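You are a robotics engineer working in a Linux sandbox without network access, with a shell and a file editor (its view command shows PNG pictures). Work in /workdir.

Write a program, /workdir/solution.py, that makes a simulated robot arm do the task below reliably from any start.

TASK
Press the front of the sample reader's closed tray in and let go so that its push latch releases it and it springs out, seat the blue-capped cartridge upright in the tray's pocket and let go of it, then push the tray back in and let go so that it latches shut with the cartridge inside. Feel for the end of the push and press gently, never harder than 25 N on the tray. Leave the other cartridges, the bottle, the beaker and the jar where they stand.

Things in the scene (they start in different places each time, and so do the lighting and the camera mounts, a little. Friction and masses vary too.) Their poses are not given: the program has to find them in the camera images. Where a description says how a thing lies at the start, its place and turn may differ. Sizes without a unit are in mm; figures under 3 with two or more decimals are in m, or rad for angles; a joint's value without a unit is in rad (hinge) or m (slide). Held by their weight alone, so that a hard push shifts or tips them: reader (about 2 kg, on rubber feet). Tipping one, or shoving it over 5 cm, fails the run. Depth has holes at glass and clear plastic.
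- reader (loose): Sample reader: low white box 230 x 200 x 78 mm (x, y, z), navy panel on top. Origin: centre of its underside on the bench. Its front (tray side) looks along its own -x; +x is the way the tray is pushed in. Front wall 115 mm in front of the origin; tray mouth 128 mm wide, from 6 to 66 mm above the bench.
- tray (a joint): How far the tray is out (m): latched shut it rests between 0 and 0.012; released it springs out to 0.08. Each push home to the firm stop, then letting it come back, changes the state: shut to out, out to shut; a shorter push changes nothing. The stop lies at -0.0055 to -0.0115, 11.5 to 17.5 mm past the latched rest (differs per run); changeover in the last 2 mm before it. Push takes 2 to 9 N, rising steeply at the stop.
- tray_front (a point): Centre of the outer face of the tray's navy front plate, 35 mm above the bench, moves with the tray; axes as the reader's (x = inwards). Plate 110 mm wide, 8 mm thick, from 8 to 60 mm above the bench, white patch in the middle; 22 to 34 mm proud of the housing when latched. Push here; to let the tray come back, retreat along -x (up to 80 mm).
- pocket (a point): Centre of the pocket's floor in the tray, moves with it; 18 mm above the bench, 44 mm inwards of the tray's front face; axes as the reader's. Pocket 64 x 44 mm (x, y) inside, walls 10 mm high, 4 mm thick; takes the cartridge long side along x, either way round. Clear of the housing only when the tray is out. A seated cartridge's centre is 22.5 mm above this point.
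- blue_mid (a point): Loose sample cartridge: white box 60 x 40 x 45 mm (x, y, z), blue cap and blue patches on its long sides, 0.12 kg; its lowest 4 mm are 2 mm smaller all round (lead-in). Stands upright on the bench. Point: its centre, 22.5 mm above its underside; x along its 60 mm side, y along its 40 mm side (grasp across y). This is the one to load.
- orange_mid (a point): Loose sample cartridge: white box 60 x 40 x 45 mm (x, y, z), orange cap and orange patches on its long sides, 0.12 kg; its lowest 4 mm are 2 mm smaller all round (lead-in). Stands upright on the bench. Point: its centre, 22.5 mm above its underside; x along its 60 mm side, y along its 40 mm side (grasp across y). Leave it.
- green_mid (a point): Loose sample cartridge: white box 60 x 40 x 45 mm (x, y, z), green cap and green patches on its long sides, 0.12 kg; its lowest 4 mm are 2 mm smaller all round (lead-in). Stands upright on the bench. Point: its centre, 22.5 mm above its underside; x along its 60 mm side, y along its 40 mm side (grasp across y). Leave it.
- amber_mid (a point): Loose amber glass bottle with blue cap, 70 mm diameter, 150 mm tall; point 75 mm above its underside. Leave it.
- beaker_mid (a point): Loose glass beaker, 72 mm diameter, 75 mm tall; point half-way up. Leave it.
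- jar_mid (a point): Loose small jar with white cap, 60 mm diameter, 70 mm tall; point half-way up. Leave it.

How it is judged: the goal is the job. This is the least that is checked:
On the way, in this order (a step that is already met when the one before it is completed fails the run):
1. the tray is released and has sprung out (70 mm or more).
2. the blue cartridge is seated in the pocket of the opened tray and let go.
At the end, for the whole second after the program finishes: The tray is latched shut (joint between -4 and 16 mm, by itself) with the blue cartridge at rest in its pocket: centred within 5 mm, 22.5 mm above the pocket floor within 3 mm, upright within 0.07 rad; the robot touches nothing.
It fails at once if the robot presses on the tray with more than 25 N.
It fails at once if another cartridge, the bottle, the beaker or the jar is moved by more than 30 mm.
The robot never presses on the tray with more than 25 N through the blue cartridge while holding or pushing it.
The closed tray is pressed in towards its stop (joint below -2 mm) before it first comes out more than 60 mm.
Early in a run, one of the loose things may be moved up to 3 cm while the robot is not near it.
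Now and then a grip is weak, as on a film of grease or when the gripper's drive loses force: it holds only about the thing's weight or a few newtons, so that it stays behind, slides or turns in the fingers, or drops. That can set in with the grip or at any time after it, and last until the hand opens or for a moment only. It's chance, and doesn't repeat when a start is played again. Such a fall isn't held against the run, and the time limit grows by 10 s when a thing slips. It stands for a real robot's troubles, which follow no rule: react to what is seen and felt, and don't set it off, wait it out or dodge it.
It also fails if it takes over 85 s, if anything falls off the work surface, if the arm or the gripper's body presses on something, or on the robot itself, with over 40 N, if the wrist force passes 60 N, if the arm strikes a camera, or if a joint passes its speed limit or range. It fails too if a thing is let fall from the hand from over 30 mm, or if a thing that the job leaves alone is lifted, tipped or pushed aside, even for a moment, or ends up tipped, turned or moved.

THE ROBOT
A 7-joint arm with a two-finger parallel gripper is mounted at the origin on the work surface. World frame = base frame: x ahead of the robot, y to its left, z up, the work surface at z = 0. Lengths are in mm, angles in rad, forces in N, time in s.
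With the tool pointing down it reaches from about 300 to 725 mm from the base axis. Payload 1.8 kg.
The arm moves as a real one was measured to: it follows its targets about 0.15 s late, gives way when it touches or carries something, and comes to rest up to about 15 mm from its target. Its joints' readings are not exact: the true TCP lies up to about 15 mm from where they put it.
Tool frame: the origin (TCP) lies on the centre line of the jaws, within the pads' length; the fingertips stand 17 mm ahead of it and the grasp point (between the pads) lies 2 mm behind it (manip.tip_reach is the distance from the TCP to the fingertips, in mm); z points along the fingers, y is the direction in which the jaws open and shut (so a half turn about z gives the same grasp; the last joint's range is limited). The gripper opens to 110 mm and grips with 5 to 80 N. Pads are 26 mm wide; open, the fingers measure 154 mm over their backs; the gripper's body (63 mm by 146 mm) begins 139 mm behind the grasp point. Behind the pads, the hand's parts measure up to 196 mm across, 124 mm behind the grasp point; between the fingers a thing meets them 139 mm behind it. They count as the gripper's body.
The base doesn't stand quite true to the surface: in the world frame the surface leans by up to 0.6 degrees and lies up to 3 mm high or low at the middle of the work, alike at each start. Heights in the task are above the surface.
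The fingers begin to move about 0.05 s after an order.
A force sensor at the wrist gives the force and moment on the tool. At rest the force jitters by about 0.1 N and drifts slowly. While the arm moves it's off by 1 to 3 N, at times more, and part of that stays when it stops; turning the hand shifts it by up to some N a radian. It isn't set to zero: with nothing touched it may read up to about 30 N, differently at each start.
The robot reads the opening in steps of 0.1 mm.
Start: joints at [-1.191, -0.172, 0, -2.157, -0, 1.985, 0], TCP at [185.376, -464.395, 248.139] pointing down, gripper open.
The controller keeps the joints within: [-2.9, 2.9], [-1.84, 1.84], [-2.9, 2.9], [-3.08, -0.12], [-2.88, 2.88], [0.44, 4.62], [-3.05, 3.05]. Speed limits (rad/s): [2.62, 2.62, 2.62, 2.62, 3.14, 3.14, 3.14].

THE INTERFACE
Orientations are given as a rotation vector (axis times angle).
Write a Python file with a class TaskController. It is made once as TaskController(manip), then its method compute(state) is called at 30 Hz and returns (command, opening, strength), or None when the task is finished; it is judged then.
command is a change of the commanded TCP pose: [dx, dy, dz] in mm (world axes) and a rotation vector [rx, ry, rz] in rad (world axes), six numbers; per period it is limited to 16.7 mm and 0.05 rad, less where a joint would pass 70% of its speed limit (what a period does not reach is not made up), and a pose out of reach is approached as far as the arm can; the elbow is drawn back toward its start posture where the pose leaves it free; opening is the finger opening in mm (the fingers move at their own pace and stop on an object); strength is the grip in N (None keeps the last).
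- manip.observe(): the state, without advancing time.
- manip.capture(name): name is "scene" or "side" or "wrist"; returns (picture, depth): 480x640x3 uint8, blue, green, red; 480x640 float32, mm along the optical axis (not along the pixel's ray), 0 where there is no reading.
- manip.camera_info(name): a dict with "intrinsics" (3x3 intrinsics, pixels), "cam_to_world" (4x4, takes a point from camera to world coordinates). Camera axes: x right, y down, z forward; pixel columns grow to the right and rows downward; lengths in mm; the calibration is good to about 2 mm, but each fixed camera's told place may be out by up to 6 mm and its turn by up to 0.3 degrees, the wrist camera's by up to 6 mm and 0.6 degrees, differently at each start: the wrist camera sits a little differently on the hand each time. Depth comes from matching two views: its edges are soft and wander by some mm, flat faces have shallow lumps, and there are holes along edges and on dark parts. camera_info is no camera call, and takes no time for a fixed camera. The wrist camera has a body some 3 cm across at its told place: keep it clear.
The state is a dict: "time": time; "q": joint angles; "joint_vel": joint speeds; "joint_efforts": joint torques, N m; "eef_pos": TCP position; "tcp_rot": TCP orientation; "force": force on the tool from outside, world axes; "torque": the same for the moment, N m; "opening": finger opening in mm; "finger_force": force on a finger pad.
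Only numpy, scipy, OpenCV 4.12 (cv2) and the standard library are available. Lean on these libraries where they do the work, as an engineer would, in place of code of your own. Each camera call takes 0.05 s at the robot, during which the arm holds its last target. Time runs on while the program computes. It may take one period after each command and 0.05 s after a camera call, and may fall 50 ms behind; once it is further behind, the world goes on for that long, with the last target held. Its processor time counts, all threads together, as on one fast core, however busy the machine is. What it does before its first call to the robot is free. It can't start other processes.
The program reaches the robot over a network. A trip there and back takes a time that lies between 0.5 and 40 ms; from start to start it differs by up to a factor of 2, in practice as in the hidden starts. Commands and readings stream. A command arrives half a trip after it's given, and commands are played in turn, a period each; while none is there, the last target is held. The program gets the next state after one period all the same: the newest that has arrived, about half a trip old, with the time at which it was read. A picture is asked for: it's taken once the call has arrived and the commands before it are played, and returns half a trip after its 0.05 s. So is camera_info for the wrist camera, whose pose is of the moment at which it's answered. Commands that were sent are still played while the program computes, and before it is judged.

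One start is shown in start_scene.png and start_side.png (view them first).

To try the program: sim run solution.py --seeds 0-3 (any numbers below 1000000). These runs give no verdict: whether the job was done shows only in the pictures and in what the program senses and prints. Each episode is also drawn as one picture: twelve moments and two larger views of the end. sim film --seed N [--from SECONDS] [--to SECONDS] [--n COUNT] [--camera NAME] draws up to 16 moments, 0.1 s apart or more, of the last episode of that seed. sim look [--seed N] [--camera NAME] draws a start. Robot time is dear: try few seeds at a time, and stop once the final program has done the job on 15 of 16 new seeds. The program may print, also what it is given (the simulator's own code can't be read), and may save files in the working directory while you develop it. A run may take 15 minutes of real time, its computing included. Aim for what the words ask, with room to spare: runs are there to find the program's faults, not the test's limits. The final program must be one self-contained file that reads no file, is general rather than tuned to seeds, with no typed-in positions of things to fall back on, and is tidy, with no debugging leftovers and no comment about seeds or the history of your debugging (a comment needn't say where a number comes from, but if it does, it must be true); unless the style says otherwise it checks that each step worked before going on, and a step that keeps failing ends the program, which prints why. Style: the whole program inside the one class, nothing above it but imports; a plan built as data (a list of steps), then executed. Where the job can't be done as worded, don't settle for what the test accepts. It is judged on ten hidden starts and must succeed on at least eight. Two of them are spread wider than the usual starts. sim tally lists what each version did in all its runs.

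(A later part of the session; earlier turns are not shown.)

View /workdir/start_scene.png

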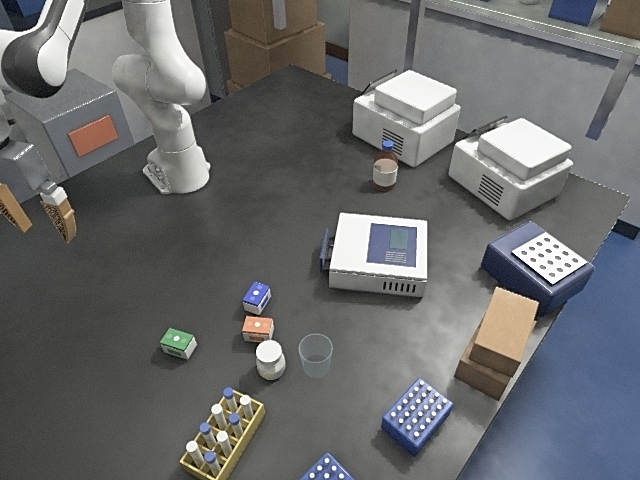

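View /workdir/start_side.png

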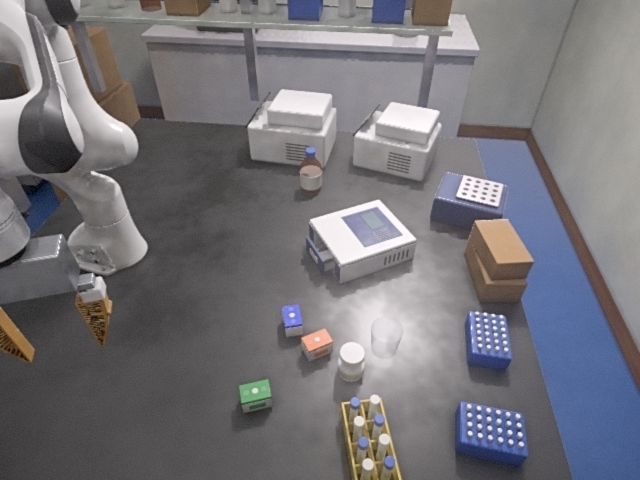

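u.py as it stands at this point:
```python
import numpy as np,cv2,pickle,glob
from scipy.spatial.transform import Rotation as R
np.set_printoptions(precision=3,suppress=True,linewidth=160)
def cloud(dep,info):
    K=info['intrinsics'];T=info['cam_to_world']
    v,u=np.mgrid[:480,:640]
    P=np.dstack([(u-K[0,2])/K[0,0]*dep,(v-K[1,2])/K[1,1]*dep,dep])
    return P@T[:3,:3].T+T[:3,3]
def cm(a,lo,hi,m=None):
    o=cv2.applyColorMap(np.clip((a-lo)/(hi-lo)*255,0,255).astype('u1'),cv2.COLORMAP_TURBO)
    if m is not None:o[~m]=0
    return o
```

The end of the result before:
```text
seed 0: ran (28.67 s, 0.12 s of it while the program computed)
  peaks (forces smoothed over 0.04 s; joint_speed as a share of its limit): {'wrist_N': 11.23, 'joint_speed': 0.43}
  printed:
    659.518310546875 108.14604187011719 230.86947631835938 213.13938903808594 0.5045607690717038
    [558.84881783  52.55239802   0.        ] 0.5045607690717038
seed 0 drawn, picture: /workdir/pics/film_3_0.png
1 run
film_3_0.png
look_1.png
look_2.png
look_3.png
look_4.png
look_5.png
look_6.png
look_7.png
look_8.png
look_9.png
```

View /workdir/pics/film_3_0.png

```bash
cd /workdir; python3 -c "import matplotlib; print(matplotlib.__version__)"; python3 -c "
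from u import *
log,caps=pickle.load(open('d/p1.pkl','rb'))
ims=[c[2] for c in caps[2:14]]
cv2.imwrite('m.png',np.vstack([np.hstack(ims[i*3:i*3+3]) for i in range(4)]))
yaw=.50456;F=np.array([558.85,52.55,0]);Q=R.from_euler('z',yaw).as_matrix()
last=None
for i,l in enumerate(log):
    if l['tag'] in('push','hold') and i%2==0 or i%6==0 or l['tag']!=last:
        print(f\"{l['time']:.2f}\",l['tag'],(l['cp']-F)@Q,(l['eef_pos']-l['cp'])@Q,(R.from_rotvec(l['tcp_rot'])*R.from_rotvec(l['cr']).inv()).as_rotvec()@Q,((l['force']-log[0]['force'])@Q).round(1),round(l['opening'],1))
    last=l['tag']
"
```

View /workdir/m.png

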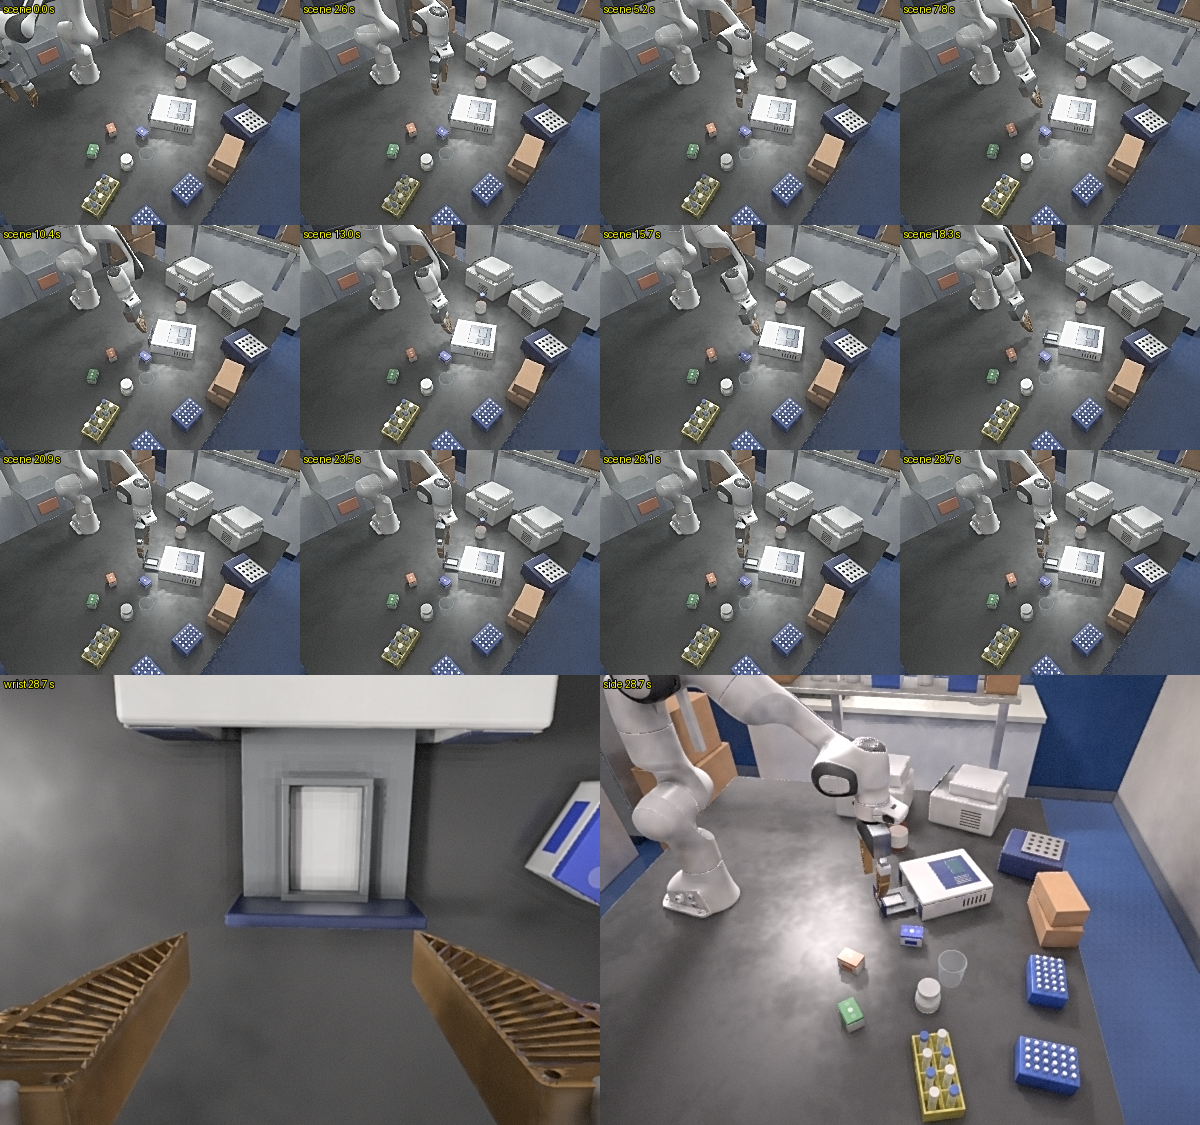

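```text
0.00  [-576.707 -271.081  247.38 ] [0. 0. 0.] [0. 0. 0.] [0. 0. 0.] 110.6
0.18 m1 [-576.434 -270.938  247.354] [-0.267 -0.165  0.028] [-0.     0.    -0.001] [0.2 0.1 0. ] 110.6
0.35 m1 [-567.316 -266.154  246.518] [-9.202 -4.923  0.816] [ 0.    0.   -0.03] [-0.2  0.4  0.4] 110.0
0.55 m1 [-541.257 -252.482  244.129] [-24.155 -16.227  -0.235] [ 0.008  0.002 -0.091] [-1.3 -0.2 -0.9] 110.0
0.75 m1 [-501.706 -231.733  240.502] [-33.434 -24.47   -0.966] [ 0.018  0.008 -0.135] [-2.4 -0.2  0.6] 110.0
0.95 m1 [-451.838 -205.57   235.93 ] [-40.974 -27.476   1.549] [ 0.022  0.017 -0.168] [-2.3 -0.3 -0.6] 110.0
1.15 m1 [-394.826 -175.66   230.702] [-45.3   -27.22    2.831] [ 0.025  0.021 -0.191] [-1.1  0.3 -0. ] 110.0
1.35 m1 [-333.847 -143.667  225.11 ] [-48.313 -25.067   3.397] [ 0.028  0.026 -0.205] [-2.2  1.8 -1.5] 110.0
1.55 m1 [-272.073 -111.259  219.446] [-49.741 -22.989   3.943] [ 0.024  0.03  -0.208] [-2.5  1.7  0.3] 110.0
1.75 m1 [-212.681  -80.099  214.   ] [-50.073 -20.564   5.382] [ 0.009  0.027 -0.202] [-2.8  1.6 -0.4] 110.0
1.95 m1 [-158.844  -51.855  209.064] [-50.274 -16.619   5.953] [-0.011  0.019 -0.187] [-2.9  0.3 -0.6] 110.0
2.15 m1 [-113.737  -28.19   204.927] [-43.553 -12.662   5.552] [-0.013  0.007 -0.163] [-4.6  1.4 -0.6] 110.0
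2.35 m1 [-80.536 -10.771 201.883] [-31.676  -5.695   4.05 ] [ 0.004 -0.004 -0.131] [-4.5  0.  -0.5] 110.0
2.55 m1 [-62.414  -1.264 200.221] [-19.197   0.285   2.121] [ 0.011 -0.003 -0.085] [-4.9 -0.2 -0.3] 110.0
2.75 m1 [-60.      0.003 200.   ] [-5.454  5.918 -0.021] [ 0.012  0.    -0.035] [-4.5  0.2 -0.6] 110.0
2.95 m1 [-60.      0.003 200.   ] [-3.742  4.264 -0.466] [ 0.011  0.001 -0.023] [-5.4 -0.7 -0. ] 110.0
3.15 m1 [-60.      0.003 200.   ] [-4.01   3.441  0.107] [ 0.011  0.    -0.02 ] [-5.2 -0.9 -0.7] 110.0
3.35 m1 [-60.      0.003 200.   ] [-3.664  3.983  0.545] [ 0.011 -0.001 -0.017] [-5.4 -0.7  0.1] 110.0
3.55 m1 [-60.      0.003 200.   ] [-3.693  3.799  0.782] [ 0.011 -0.001 -0.015] [-5.5 -0.8  0. ] 110.0
3.77 m2 [-60.      0.003 199.707] [-3.708  3.9    0.957] [ 0.012 -0.001 -0.013] [-5.6 -0.6 -0.2] 110.0
3.83 m2 [-60.      0.003 197.48 ] [-3.694  3.97   3.136] [ 0.012 -0.001 -0.013] [-5.8 -0.7 -0.1] 110.0
4.03 m2 [-60.      0.003 180.56 ] [-4.335  4.437 17.435] [ 0.015  0.003 -0.011] [-5.7 -0.1  1.2] 110.0
4.23 m2 [-60.      0.003 155.   ] [-5.433  4.973 24.509] [ 0.021  0.011 -0.007] [-5.8 -1.4  0.8] 110.0
4.43 m2 [-60.      0.003 129.44 ] [-5.952  5.304 21.235] [ 0.025  0.014 -0.002] [-5.8 -0.3 -0.1] 110.0
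4.63 m2 [-60.      0.003 112.52 ] [-5.765  5.302 13.12 ] [0.026 0.014 0.003] [-5.1 -0.7 -0.5] 110.0
4.83 m2 [-60.      0.003 110.   ] [-5.081  5.016  1.135] [0.026 0.013 0.006] [-5.6 -0.8 -0.8] 110.0
5.03 m2 [-60.      0.003 110.   ] [-3.883  4.537 -0.044] [0.024 0.01  0.006] [-5.6 -0.8  0. ] 110.0
5.23 m2 [-60.      0.003 110.   ] [-3.68   4.526  0.003] [0.024 0.01  0.007] [-5.7 -0.8  0.2] 110.0
5.43 m2 [-60.      0.003 110.   ] [-3.731  4.472 -0.025] [0.024 0.01  0.006] [-5.6 -0.6 -0.2] 110.0
5.63 m2 [-60.      0.003 110.   ] [-3.725  4.448 -0.018] [0.024 0.01  0.006] [-5.8 -0.7  0.1] 110.0
5.86 m3 [-60.029   0.003 109.912] [-3.718  4.431  0.046] [0.024 0.01  0.006] [-5.5 -0.6 -0. ] 110.0
5.92 m3 [-60.255   0.003 109.236] [-3.481  4.457  0.725] [0.024 0.014 0.007] [-5.5 -0.7  0. ] 105.2
6.12 m3 [-62.08    0.003 103.76 ] [-1.244  3.204  5.429] [0.021 0.042 0.005] [-5.2 -0.4  0.4] 30.2
6.33 m3 [-65.185   0.003  94.444] [-0.447 -0.912  5.156] [ 0.011  0.077 -0.004] [-5.9 -0.9  0.9] 0.4
6.53 m3 [-69.001   0.003  82.996] [ 0.057 -2.478  2.466] [ 0.01   0.099 -0.008] [-5.9 -1.1 -0.6] 0.4
6.72 m3 [-72.96    0.003  71.12 ] [-0.158 -1.64   2.249] [ 0.015  0.101 -0.008] [-5.  -1.1  0.1] 0.4
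6.92 m3 [-76.492   0.003  60.524] [-0.917  0.094  0.975] [ 0.02   0.091 -0.007] [-5.8 -0.1 -0.2] 0.4
7.12 m3 [-79.028   0.003  52.916] [-1.848  1.467 -1.096] [ 0.023  0.069 -0.007] [-5.7 -0.4 -0.3] 0.4
7.33 m3 [-80.      0.003  50.   ] [-2.999  2.573 -2.735] [ 0.024  0.037 -0.005] [-5.2 -0.8 -1.1] 0.4
7.53 m3 [-80.      0.003  50.   ] [-2.606  2.872 -3.223] [ 0.022  0.017 -0.001] [-5.  -0.7 -1. ] 0.4
7.72 m3 [-80.      0.003  50.   ] [-1.964  2.946 -2.938] [0.02  0.015 0.   ] [-5.1 -0.6 -1.1] 0.4
7.92 m3 [-80.      0.003  50.   ] [-2.007  2.842 -2.93 ] [0.02  0.015 0.   ] [-4.8 -0.6 -1. ] 0.4
8.12 m3 [-80.      0.003  50.   ] [-2.013  2.82  -2.928] [0.02  0.015 0.   ] [-4.9 -0.6 -1.1] 0.4
8.32 m3 [-80.      0.003  50.   ] [-1.97   2.849 -2.914] [0.02  0.015 0.   ] [-5.  -1.  -1.1] 0.4
8.57 push [-79.4     0.003  50.   ] [-2.57   2.874 -2.928] [0.02  0.015 0.   ] [-5.  -0.8 -1.1] 0.4
8.61 push [-78.8     0.003  50.   ] [-3.158  2.875 -2.915] [0.02  0.015 0.   ] [-5.  -0.7 -1. ] 0.4
8.68 push [-77.6     0.003  50.   ] [-4.327  2.874 -2.896] [0.02  0.015 0.   ] [-5.  -0.8 -1.3] 0.4
8.74 push [-76.4     0.003  50.   ] [-5.387  2.97  -2.858] [0.02  0.015 0.001] [-5.  -0.9 -1. ] 0.4
8.81 push [-75.2     0.003  50.   ] [-6.232  3.273 -2.758] [0.019 0.014 0.002] [-5.  -0.9 -1.1] 0.4
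8.88 push [-74.      0.003  50.   ] [-6.99   3.66  -2.639] [0.018 0.014 0.003] [-5.3 -0.8 -1.6] 0.4
8.94 push [-72.8     0.003  50.   ] [-7.534  4.079 -2.39 ] [0.018 0.013 0.004] [-5.5 -0.8 -1.3] 0.4
9.01 push [-71.6     0.003  50.   ] [-7.753  4.371 -1.877] [0.017 0.012 0.006] [-5.4 -0.7 -0.9] 0.4
9.07 push [-70.4     0.003  50.   ] [-7.801  4.486 -1.193] [0.016 0.011 0.007] [-5.6 -0.9 -1. ] 0.4
9.14 push [-69.2     0.003  50.   ] [-7.822  4.461 -0.465] [0.015 0.009 0.008] [-5.1 -0.6 -0.8] 0.4
9.21 push [-68.      0.003  50.   ] [-7.888  4.458  0.238] [0.015 0.008 0.009] [-5.8 -1.  -1.3] 0.4
9.28 push [-66.8     0.003  50.   ] [-8.011  4.5    0.894] [0.014 0.006 0.01 ] [-5.2 -0.6 -0.6] 0.4
9.34 push [-65.6     0.003  50.   ] [-8.197  4.577  1.461] [0.013 0.005 0.011] [-4.9 -0.7 -1.1] 0.4
9.41 push [-64.4     0.003  50.   ] [-8.319  4.643  1.921] [0.013 0.004 0.012] [-5.5 -0.6 -0.8] 0.4
9.47 push [-63.2     0.003  50.   ] [-8.398  4.68   2.172] [0.012 0.003 0.013] [-5.3 -1.  -1. ] 0.4
9.54 push [-62.      0.003  50.   ] [-8.486  4.701  2.229] [0.012 0.003 0.014] [-5.2 -0.9 -1.6] 0.4
9.61 push [-60.8     0.003  50.   ] [-8.513  4.68   2.183] [0.012 0.003 0.015] [-5.2 -1.2 -0.8] 0.4
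9.68 push [-59.6     0.003  50.   ] [-8.521  4.628  2.093] [0.012 0.002 0.016] [-5.7 -1.2 -0.8] 0.4
9.74 push [-58.4     0.003  50.   ] [-8.5    4.546  2.018] [0.012 0.002 0.017] [-5.7 -0.7 -1.2] 0.4
9.81 push [-57.2     0.003  50.   ] [-8.433  4.497  1.962] [0.012 0.002 0.017] [-5.6 -1.  -1.1] 0.4
9.88 push [-56.      0.003  50.   ] [-8.364  4.471  1.949] [0.013 0.001 0.016] [-5.4 -0.6 -1. ] 0.4
9.94 push [-54.8     0.003  50.   ] [-8.296  4.465  1.961] [0.013 0.001 0.016] [-5.3 -0.6 -1.2] 0.4
10.01 push [-53.6     0.003  50.   ] [-8.213  4.453  2.007] [0.013 0.    0.015] [-5.6 -0.6 -1.4] 0.4
10.07 push [-52.4     0.003  50.   ] [-8.149  4.41   2.08 ] [ 0.014 -0.     0.015] [-5.4 -0.4 -1. ] 0.4
10.14 push [-51.2     0.003  50.   ] [-8.121  4.407  2.105] [ 0.014 -0.001  0.014] [-5.  -0.3 -1.3] 0.4
10.21 push [-50.      0.003  50.   ] [-8.078  4.383  2.148] [ 0.014 -0.001  0.013] [-5.4 -0.5 -1.3] 0.4
10.28 push [-48.8     0.003  50.   ] [-8.041  4.329  2.193] [ 0.015 -0.002  0.013] [-5.6 -1.1 -1.1] 0.4
10.34 push [-47.6     0.003  50.   ] [-8.018  4.304  2.212] [ 0.015 -0.002  0.012] [-5.4 -0.9 -1.3] 0.4
10.41 push [-46.4     0.003  50.   ] [-8.007  4.223  2.233] [ 0.015 -0.002  0.012] [-5.6 -0.4 -1. ] 0.4
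10.47 push [-45.2     0.003  50.   ] [-8.053  4.088  2.236] [ 0.015 -0.002  0.011] [-5.1 -0.8 -1. ] 0.4
10.54 push [-44.      0.003  50.   ] [-8.092  3.965  2.236] [ 0.015 -0.002  0.011] [-5.1 -0.8 -1. ] 0.4
10.61 push [-42.8     0.003  50.   ] [-8.139  3.83   2.24 ] [ 0.015 -0.002  0.011] [-5.4 -1.  -1.2] 0.4
10.68 push [-41.6     0.003  50.   ] [-8.224  3.715  2.215] [ 0.015 -0.002  0.011] [-5.3 -0.9 -0.7] 0.4
10.74 push [-40.4     0.003  50.   ] [-8.283  3.592  2.205] [ 0.014 -0.002  0.011] [-5.3 -1.  -0.9] 0.4
10.81 push [-39.2     0.003  50.   ] [-8.334  3.45   2.215] [ 0.014 -0.002  0.011] [-5.6 -0.8 -0.8] 0.4
10.88 push [-38.      0.003  50.   ] [-8.383  3.31   2.228] [ 0.014 -0.002  0.011] [-5.4 -0.7 -0.9] 0.4
10.94 push [-36.8     0.003  50.   ] [-8.436  3.25   2.197] [ 0.014 -0.002  0.011] [-5.3 -0.9 -1.3] 0.4
11.01 push [-35.6     0.003  50.   ] [-8.448  3.211  2.198] [ 0.014 -0.002  0.011] [-5.3 -0.8 -1.4] 0.4
11.07 push [-34.4     0.003  50.   ] [-8.465  3.214  2.185] [ 0.014 -0.002  0.011] [-5.5 -0.5 -1.6] 0.4
11.14 push [-33.2     0.003  50.   ] [-8.44   3.228  2.199] [ 0.014 -0.002  0.011] [-6.  -0.6 -1. ] 0.4
11.21 push [-32.      0.003  50.   ] [-8.44   3.247  2.191] [ 0.013 -0.002  0.011] [-5.4 -0.4 -1.5] 0.4
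11.28 push [-30.8     0.003  50.   ] [-8.441  3.237  2.186] [ 0.013 -0.002  0.011] [-5.9 -0.4 -1.3] 0.4
11.34 push [-29.6     0.003  50.   ] [-8.446  3.228  2.185] [ 0.013 -0.002  0.011] [-5.5 -0.4 -1.5] 0.4
11.41 push [-28.4     0.003  50.   ] [-8.453  3.219  2.182] [ 0.013 -0.001  0.011] [-5.4 -1.1 -1.4] 0.4
11.47 push [-27.2     0.003  50.   ] [-8.612  3.218  2.091] [ 0.013 -0.001  0.011] [-6.6 -0.7 -1.3] 0.4
11.54 push [-26.      0.003  50.   ] [-9.548  3.179  1.681] [ 0.013 -0.     0.01 ] [-7.6 -0.7 -0.3] 0.4
11.61 push [-24.8     0.003  50.   ] [-10.524   3.116   1.466] [0.013 0.001 0.01 ] [-8.4 -0.4  0.3] 0.4
11.68 push [-23.6     0.003  50.   ] [-11.388   3.121   1.458] [0.012 0.001 0.01 ] [-9.5 -0.6  1. ] 0.4
11.74 push [-22.4     0.003  50.   ] [-12.329   3.15    1.479] [0.012 0.002 0.01 ] [-9.9 -0.6  1.1] 0.4
11.81 push [-21.2     0.003  50.   ] [-13.282   3.132   1.486] [0.011 0.003 0.01 ] [-10.5  -0.4   1.5] 0.4
11.88 push [-20.      0.003  50.   ] [-14.181   3.15    1.478] [0.011 0.003 0.01 ] [-11.4  -0.5   1.8] 0.4
11.94 push [-18.8     0.003  50.   ] [-14.989   3.155   1.47 ] [0.011 0.004 0.01 ] [-11.3  -0.2   2. ] 0.4
12.01 push [-17.6     0.003  50.   ] [-15.545   3.174   1.538] [0.01  0.004 0.01 ] [-11.8  -0.8   1.5] 0.4
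12.07 push [-16.4     0.003  50.   ] [-15.925   3.19    1.542] [0.01  0.004 0.01 ] [-11.6  -0.3   1.8] 0.4
12.14 push [-15.2     0.003  50.   ] [-16.076   3.173   1.558] [0.01  0.005 0.01 ] [-11.8  -0.5   1.8] 0.4
12.21 push [-14.      0.003  50.   ] [-16.111   3.15    1.589] [0.01  0.005 0.01 ] [-12.2  -0.4   2.3] 0.4
12.28 push [-12.8     0.003  50.   ] [-16.107   3.17    1.591] [0.009 0.005 0.01 ] [-12.1  -0.1   2. ] 0.4
12.34 push [-11.6     0.003  50.   ] [-16.101   3.181   1.585] [0.009 0.005 0.01 ] [-12.   -0.1   2.4] 0.4
12.41 push [-10.4     0.003  50.   ] [-16.09    3.17    1.623] [0.009 0.005 0.01 ] [-12.4   0.2   2.1] 0.4
12.47 push [-9.2    0.003 50.   ] [-16.097   3.182   1.637] [0.009 0.005 0.01 ] [-12.2   0.    2.7] 0.4
12.54 push [-8.     0.003 50.   ] [-16.136   3.163   1.646] [0.009 0.005 0.01 ] [-11.8  -0.2   2.2] 0.4
12.61 push [-6.8    0.003 50.   ] [-16.1     3.19    1.654] [0.008 0.005 0.01 ] [-11.7  -0.1   2.2] 0.4
12.68 push [-5.6    0.003 50.   ] [-16.048   3.159   1.678] [0.008 0.005 0.01 ] [-12.2  -0.3   2.2] 0.4
12.74 push [-4.4    0.003 50.   ] [-16.077   3.147   1.681] [0.008 0.005 0.01 ] [-12.2  -0.3   2.8] 0.4
12.81 push [-3.2    0.003 50.   ] [-16.354   3.148   1.632] [0.008 0.005 0.01 ] [-13.7   0.3   4. ] 0.4
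12.88 push [-2.     0.003 50.   ] [-17.458   3.12    1.377] [0.007 0.006 0.01 ] [-14.6   0.    3.9] 0.4
12.94 push [-0.8    0.003 50.   ] [-18.492   3.069   1.333] [0.007 0.007 0.01 ] [-15.4   0.    4.4] 0.4
13.01 push [ 0.4    0.003 50.   ] [-19.038   3.11    1.52 ] [0.006 0.007 0.01 ] [-13.9  -0.8   2.8] 0.4
13.07 push [ 1.6    0.003 50.   ] [-19.05    3.181   1.524] [0.006 0.007 0.01 ] [-13.3  -0.5   2.4] 0.4
13.14 push [ 2.8    0.003 50.   ] [-18.747   3.18    1.463] [0.006 0.007 0.01 ] [-13.9  -0.6   3.4] 0.4
13.21 push [ 4.     0.003 50.   ] [-18.38    3.171   1.498] [0.006 0.007 0.01 ] [-13.7  -0.5   3.1] 0.4
13.28 push [ 5.2    0.003 50.   ] [-18.076   3.165   1.508] [0.005 0.007 0.01 ] [-13.9  -0.2   2.4] 0.4
13.34 push [ 6.4    0.003 50.   ] [-17.905   3.165   1.504] [0.005 0.007 0.01 ] [-14.    0.    3.3] 0.4
13.41 push [ 7.6    0.003 50.   ] [-17.832   3.133   1.542] [0.005 0.006 0.01 ] [-14.   -0.1   3.1] 0.4
13.47 push [ 8.8    0.003 50.   ] [-17.848   3.135   1.548] [0.005 0.006 0.01 ] [-14.3   0.2   3.2] 0.4
13.54 push [10.     0.003 50.   ] [-17.89    3.128   1.573] [0.004 0.006 0.01 ] [-14.    0.3   3.2] 0.4
13.61 push [11.2    0.003 50.   ] [-17.918   3.099   1.613] [0.004 0.006 0.01 ] [-13.8  -0.    3. ] 0.4
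13.68 push [12.4    0.003 50.   ] [-17.962   3.093   1.597] [0.004 0.006 0.01 ] [-13.8  -0.1   3.1] 0.4
13.74 push [13.6    0.003 50.   ] [-17.937   3.087   1.64 ] [0.003 0.006 0.009] [-13.8  -0.2   3.2] 0.4
13.81 push [14.8    0.003 50.   ] [-17.924   3.039   1.652] [0.003 0.006 0.009] [-14.2  -0.    3.3] 0.4
13.88 push [16.     0.003 50.   ] [-17.879   3.044   1.665] [0.003 0.006 0.009] [-14.    0.3   3.4] 0.4
13.94 push [17.2    0.003 50.   ] [-17.855   3.029   1.668] [0.003 0.006 0.009] [-14.4   0.2   3.2] 0.4
14.01 push [18.4    0.003 50.   ] [-17.811   2.988   1.701] [0.002 0.006 0.009] [-14.    0.2   3.5] 0.4
14.07 push [19.6    0.003 50.   ] [-17.783   2.953   1.728] [0.002 0.006 0.009] [-13.7   0.1   3.4] 0.4
14.14 push [20.8    0.003 50.   ] [-17.758   2.93    1.745] [0.002 0.006 0.009] [-13.7   0.2   2.9] 0.4
14.21 push [22.     0.003 50.   ] [-17.731   2.905   1.751] [0.001 0.006 0.009] [-13.8  -0.1   3.4] 0.4
14.28 push [23.2    0.003 50.   ] [-17.722   2.878   1.761] [0.001 0.006 0.009] [-14.   -0.2   3.3] 0.4
14.34 push [24.4    0.003 50.   ] [-17.681   2.845   1.778] [0.001 0.006 0.009] [-14.1  -0.    3.2] 0.4
14.41 push [25.6    0.003 50.   ] [-17.659   2.82    1.803] [0.    0.006 0.009] [-13.8  -0.2   3.3] 0.4
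14.47 push [26.8    0.003 50.   ] [-17.629   2.759   1.83 ] [-0.     0.005  0.009] [-13.9  -0.1   3.4] 0.4
14.54 push [28.     0.003 50.   ] [-17.609   2.715   1.843] [-0.     0.005  0.009] [-14.1  -0.1   3.2] 0.4
14.61 push [29.2    0.003 50.   ] [-17.596   2.667   1.863] [-0.001  0.005  0.009] [-14.   -0.2   3.3] 0.4
14.68 push [30.4    0.003 50.   ] [-17.58    2.598   1.876] [-0.001  0.005  0.008] [-13.8   0.1   2.9] 0.4
14.74 push [31.6    0.003 50.   ] [-17.551   2.55    1.89 ] [-0.001  0.005  0.008] [-14.   -0.    2.9] 0.4
14.81 push [32.8    0.003 50.   ] [-17.532   2.471   1.915] [-0.002  0.005  0.008] [-13.5   0.1   3.5] 0.4
14.88 push [34.     0.003 50.   ] [-17.493   2.42    1.936] [-0.002  0.005  0.008] [-14.   -0.2   3. ] 0.4
14.94 push [35.2    0.003 50.   ] [-17.501   2.345   1.931] [-0.002  0.005  0.008] [-14.2  -0.1   3.2] 0.4
15.01 push [36.4    0.003 50.   ] [-17.489   2.309   1.947] [-0.003  0.005  0.008] [-14.3   0.2   3.3] 0.4
15.07 push [37.6    0.003 50.   ] [-17.485   2.263   1.973] [-0.003  0.005  0.008] [-14.1   0.2   3.6] 0.4
15.14 push [38.8    0.003 50.   ] [-17.523   2.189   2.003] [-0.003  0.005  0.008] [-14.3   0.5   3.2] 0.4
15.21 push [40.     0.003 50.   ] [-17.537   2.146   2.025] [-0.003  0.005  0.008] [-14.2  -0.1   3.4] 0.4
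15.24 hold [40.     0.003 50.   ] [-16.971   2.147   2.017] [-0.003  0.005  0.008] [-13.5   0.    3.2] 0.4
15.28 hold [40.     0.003 50.   ] [-16.378   2.121   2.03 ] [-0.003  0.005  0.008] [-13.9  -0.2   3.2] 0.4
15.34 hold [40.     0.003 50.   ] [-15.27    2.098   2.018] [-0.003  0.005  0.008] [-14.   0.   3.] 0.4
15.41 hold [40.     0.003 50.   ] [-14.365   2.045   2.015] [-0.003  0.005  0.008] [-13.8  -0.2   3.8] 0.4
15.47 hold [40.     0.003 50.   ] [-13.921   2.002   1.984] [-0.003  0.005  0.008] [-13.9   0.1   3.5] 0.4
15.54 hold [40.     0.003 50.   ] [-13.83    1.987   1.991] [-0.002  0.005  0.008] [-14.1   0.2   3.7] 0.4
15.61 hold [40.     0.003 50.   ] [-13.855   1.966   1.983] [-0.002  0.005  0.008] [-13.9   0.1   3.3] 0.4
15.68 hold [40.     0.003 50.   ] [-13.849   1.956   2.001] [-0.002  0.005  0.008] [-13.6  -0.1   3.5] 0.4
15.90 back [39.852  0.003 50.   ] [-13.729   1.959   1.961] [-0.002  0.005  0.007] [-13.6  -0.    3.2] 0.4
16.10 back [33.222  0.003 50.   ] [-7.161  1.909  1.956] [-0.002  0.005  0.007] [-12.8   0.3   3.3] 0.4
16.30 back [18.312  0.003 50.   ] [5.077 1.381 0.261] [0.001 0.008 0.004] [-10.   -0.3   1.6] 0.4
16.50 back [-2.718  0.003 50.   ] [13.188 -0.383 -7.379] [ 0.009  0.023 -0.003] [-8.3 -0.1  0.7] 0.4
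16.70 back [-27.708   0.003  50.   ] [ 18.52   -0.682 -10.121] [ 0.018  0.028 -0.004] [-7.6  0.  -0.4] 0.4
16.90 back [-54.498   0.003  50.   ] [ 20.658  -0.17  -10.097] [ 0.023  0.027 -0.005] [-5.4 -1.2 -1.4] 0.4
17.10 back [-80.928   0.003  50.   ] [22.109  0.662 -9.636] [ 0.024  0.023 -0.005] [-5.  -0.9 -0.9] 0.4
17.30 back [-104.838    0.003   50.   ] [22.001  1.71  -8.397] [ 0.023  0.019 -0.004] [-5.7  0.  -1.1] 0.4
17.50 back [-124.068    0.003   50.   ] [17.155  0.517 -8.009] [ 0.019  0.019 -0.005] [-5.3 -0.4 -1.3] 0.4
17.70 back [-136.458    0.003   50.   ] [10.284 -0.905 -7.566] [ 0.014  0.019 -0.006] [-5.8 -0.2 -1.1] 0.4
17.90 back [-140.       0.003   50.   ] [ 2.105 -1.593 -6.633] [ 0.01   0.018 -0.006] [-5.1 -0.3 -1.3] 0.4
18.10 back [-140.       0.003   50.   ] [-0.894 -1.86  -5.441] [ 0.008  0.017 -0.006] [-5.1 -0.9 -0.9] 0.4
18.30 back [-140.       0.003   50.   ] [-0.551 -1.446 -5.29 ] [ 0.008  0.016 -0.005] [-4.7 -1.1 -1. ] 0.4
18.56 up [-140.       0.003   50.228] [-0.446 -1.29  -5.505] [ 0.009  0.014 -0.005] [-5.3 -0.8 -1. ] 0.4
18.66 up [-140.       0.003   53.401] [-0.431 -1.241 -8.69 ] [ 0.009 -0.002 -0.005] [-4.9 -0.9 -1.4] 14.7
18.86 up [-140.       0.003   68.148] [  1.902  -2.509 -19.723] [-0.003 -0.064  0.006] [-5.7 -0.4 -2.1] 93.8
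19.06 up [-140.       0.003   88.495] [ 11.162   0.155 -21.64 ] [-0.004 -0.113  0.018] [-5.5 -0.8 -1.1] 109.8
19.26 up [-140.       0.003  107.721] [ 12.22    2.099 -16.429] [-0.    -0.12   0.019] [-6.2 -0.3 -0.7] 110.0
19.46 up [-140.       0.003  119.108] [ 9.464  2.663 -8.409] [ 0.001 -0.088  0.016] [-5.3 -0.3 -0.1] 110.0
19.56 over [-139.733    0.003  119.967] [ 7.475  2.84  -1.969] [-0.    -0.06   0.014] [-4.7 -1.   0.2] 110.0
19.66 over [-136.015    0.003  119.514] [1.917 2.519 2.6  ] [-0.001 -0.041  0.011] [-5.1  0.1  0.6] 110.0
19.86 over [-118.741    0.003  117.407] [-14.625   1.192   3.925] [-0.001 -0.029  0.007] [-6.5 -0.9 -0.5] 110.0
20.06 over [-94.906   0.003 114.501] [-22.565   1.309   5.529] [-0.002 -0.027  0.007] [-5.8 -1.  -0.8] 110.0
20.26 over [-72.383   0.003 111.754] [-20.443   2.729   5.681] [-0.    -0.027  0.008] [-5.3 -0.8  0.1] 110.0
20.46 over [-59.045   0.003 110.127] [-11.232   2.428   3.151] [ 0.002 -0.026  0.008] [-5.3 -0.5 -0.3] 110.0
20.66 over [-58.      0.003 110.   ] [ 1.258  2.176 -0.07 ] [ 0.004 -0.026  0.008] [-4.8 -0.9 -0.7] 110.0
20.86 over [-58.      0.003 110.   ] [ 2.323  1.452 -0.823] [ 0.005 -0.024  0.007] [-5.7 -0.9  0.2] 110.0
21.06 over [-58.      0.003 110.   ] [ 2.128  1.215 -0.745] [ 0.005 -0.024  0.006] [-5.7 -0.7 -0.1] 110.0
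21.26 over [-58.      0.003 110.   ] [ 2.19   1.426 -0.761] [ 0.005 -0.024  0.007] [-5.6 -0.7 -0.1] 110.0
21.46 over [-58.      0.003 110.   ] [ 2.158  1.344 -0.769] [ 0.005 -0.024  0.006] [-5.5 -0.3 -0.3] 110.0
21.78 step [-57.481   0.003 110.   ] [ 1.658  1.37  -0.756] [ 0.005 -0.024  0.007] [-5.4 -0.7  0. ] 110.0
21.88 step [-56.      0.003 110.   ] [ 0.209  1.405 -0.743] [ 0.005 -0.024  0.007] [-5.7 -0.6  0.2] 110.0
22.08 step [-56.      0.003 110.   ] [1.595 1.744 0.301] [ 0.005 -0.025  0.007] [-5.5 -0.6  0.2] 110.0
22.28 step [-56.      0.003 110.   ] [1.562 1.714 0.395] [ 0.005 -0.025  0.007] [-5.5 -0.6 -0.3] 110.0
22.57 step [-54.      0.003 110.   ] [-0.489  1.686  0.364] [ 0.005 -0.025  0.007] [-5.6 -0.8 -0.1] 110.0
22.77 step [-54.      0.003 110.   ] [1.267 2.025 0.73 ] [ 0.005 -0.026  0.007] [-5.5 -0.7  0. ] 110.0
22.97 step [-54.      0.003 110.   ] [1.432 1.843 0.394] [ 0.005 -0.025  0.007] [-5.8 -0.8 -0.4] 110.0
23.25 step [-56.      0.003 110.   ] [3.375 1.81  0.381] [ 0.005 -0.025  0.006] [-5.4 -0.7 -0.1] 110.0
23.45 step [-56.      0.003 110.   ] [2.426 1.278 0.199] [ 0.006 -0.023  0.005] [-5.7 -0.7 -0.1] 110.0
23.65 step [-56.      0.003 110.   ] [2.376 1.283 0.175] [ 0.006 -0.023  0.005] [-5.8 -0.9 -0.2] 110.0
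23.94 step [-58.      0.003 110.   ] [4.371 1.353 0.162] [ 0.006 -0.023  0.005] [-5.1 -0.7  0.2] 110.0
24.14 step [-58.      0.003 110.   ] [3.422 0.758 0.004] [ 0.007 -0.022  0.003] [-5.5 -0.9 -0.2] 110.0
24.34 step [-58.      0.003 110.   ] [ 3.4    0.798 -0.029] [ 0.007 -0.021  0.003] [-5.6 -1.2 -0.2] 110.0
24.62 step [-58.      2.003 110.   ] [ 3.433 -1.079 -0.03 ] [ 0.007 -0.021  0.003] [-5.3 -1.3  0. ] 110.0
24.82 step [-58.      2.003 110.   ] [ 3.944  0.688 -0.115] [ 0.007 -0.02   0.007] [-5.4 -0.4 -0.5] 110.0
25.02 step [-58.      2.003 110.   ] [ 3.926  0.634 -0.103] [ 0.007 -0.02   0.007] [-5.4 -0.9 -0.4] 110.0
25.32 step [-58.      4.003 110.   ] [ 3.878 -1.428 -0.113] [ 0.007 -0.02   0.006] [-5.6 -0.9 -0.2] 110.0
25.52 step [-58.      4.003 110.   ] [ 4.446  0.495 -0.218] [ 0.008 -0.02   0.008] [-5.3 -0.7 -0.2] 110.0
25.72 step [-58.      4.003 110.   ] [ 4.389  0.383 -0.209] [ 0.008 -0.019  0.007] [-5.7 -0.4 -0.1] 110.0
26.00 step [-58.      2.003 110.   ] [ 4.282  2.205 -0.23 ] [ 0.008 -0.019  0.007] [-5.3 -0.6  0.2] 110.0
26.20 step [-58.      2.003 110.   ] [ 3.54   0.581 -0.2  ] [ 0.007 -0.02   0.003] [-6.  -1.  -0.4] 110.0
26.40 step [-58.      2.003 110.   ] [ 3.539  0.634 -0.211] [ 0.007 -0.019  0.003] [-5.7 -0.8 -0.1] 110.0
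26.69 step [-58.      0.003 110.   ] [ 3.602  2.715 -0.196] [ 0.007 -0.019  0.003] [-5.5 -0.5 -0.1] 110.0
26.89 step [-58.      0.003 110.   ] [ 2.775  1.05  -0.213] [ 0.007 -0.019 -0.   ] [-5.6 -0.7 -0.2] 110.0
27.09 step [-58.      0.003 110.   ] [ 2.788  1.104 -0.235] [ 0.007 -0.019 -0.   ] [-5.5 -0.8 -0.3] 110.0
Traceback (most recent call last):
  File "<string>", line 1, in <module>
    import matplotlib; print(matplotlib.__version__)
    ^^^^^^^^^^^^^^^^^
ModuleNotFoundError: No module named 'matplotlib'
```

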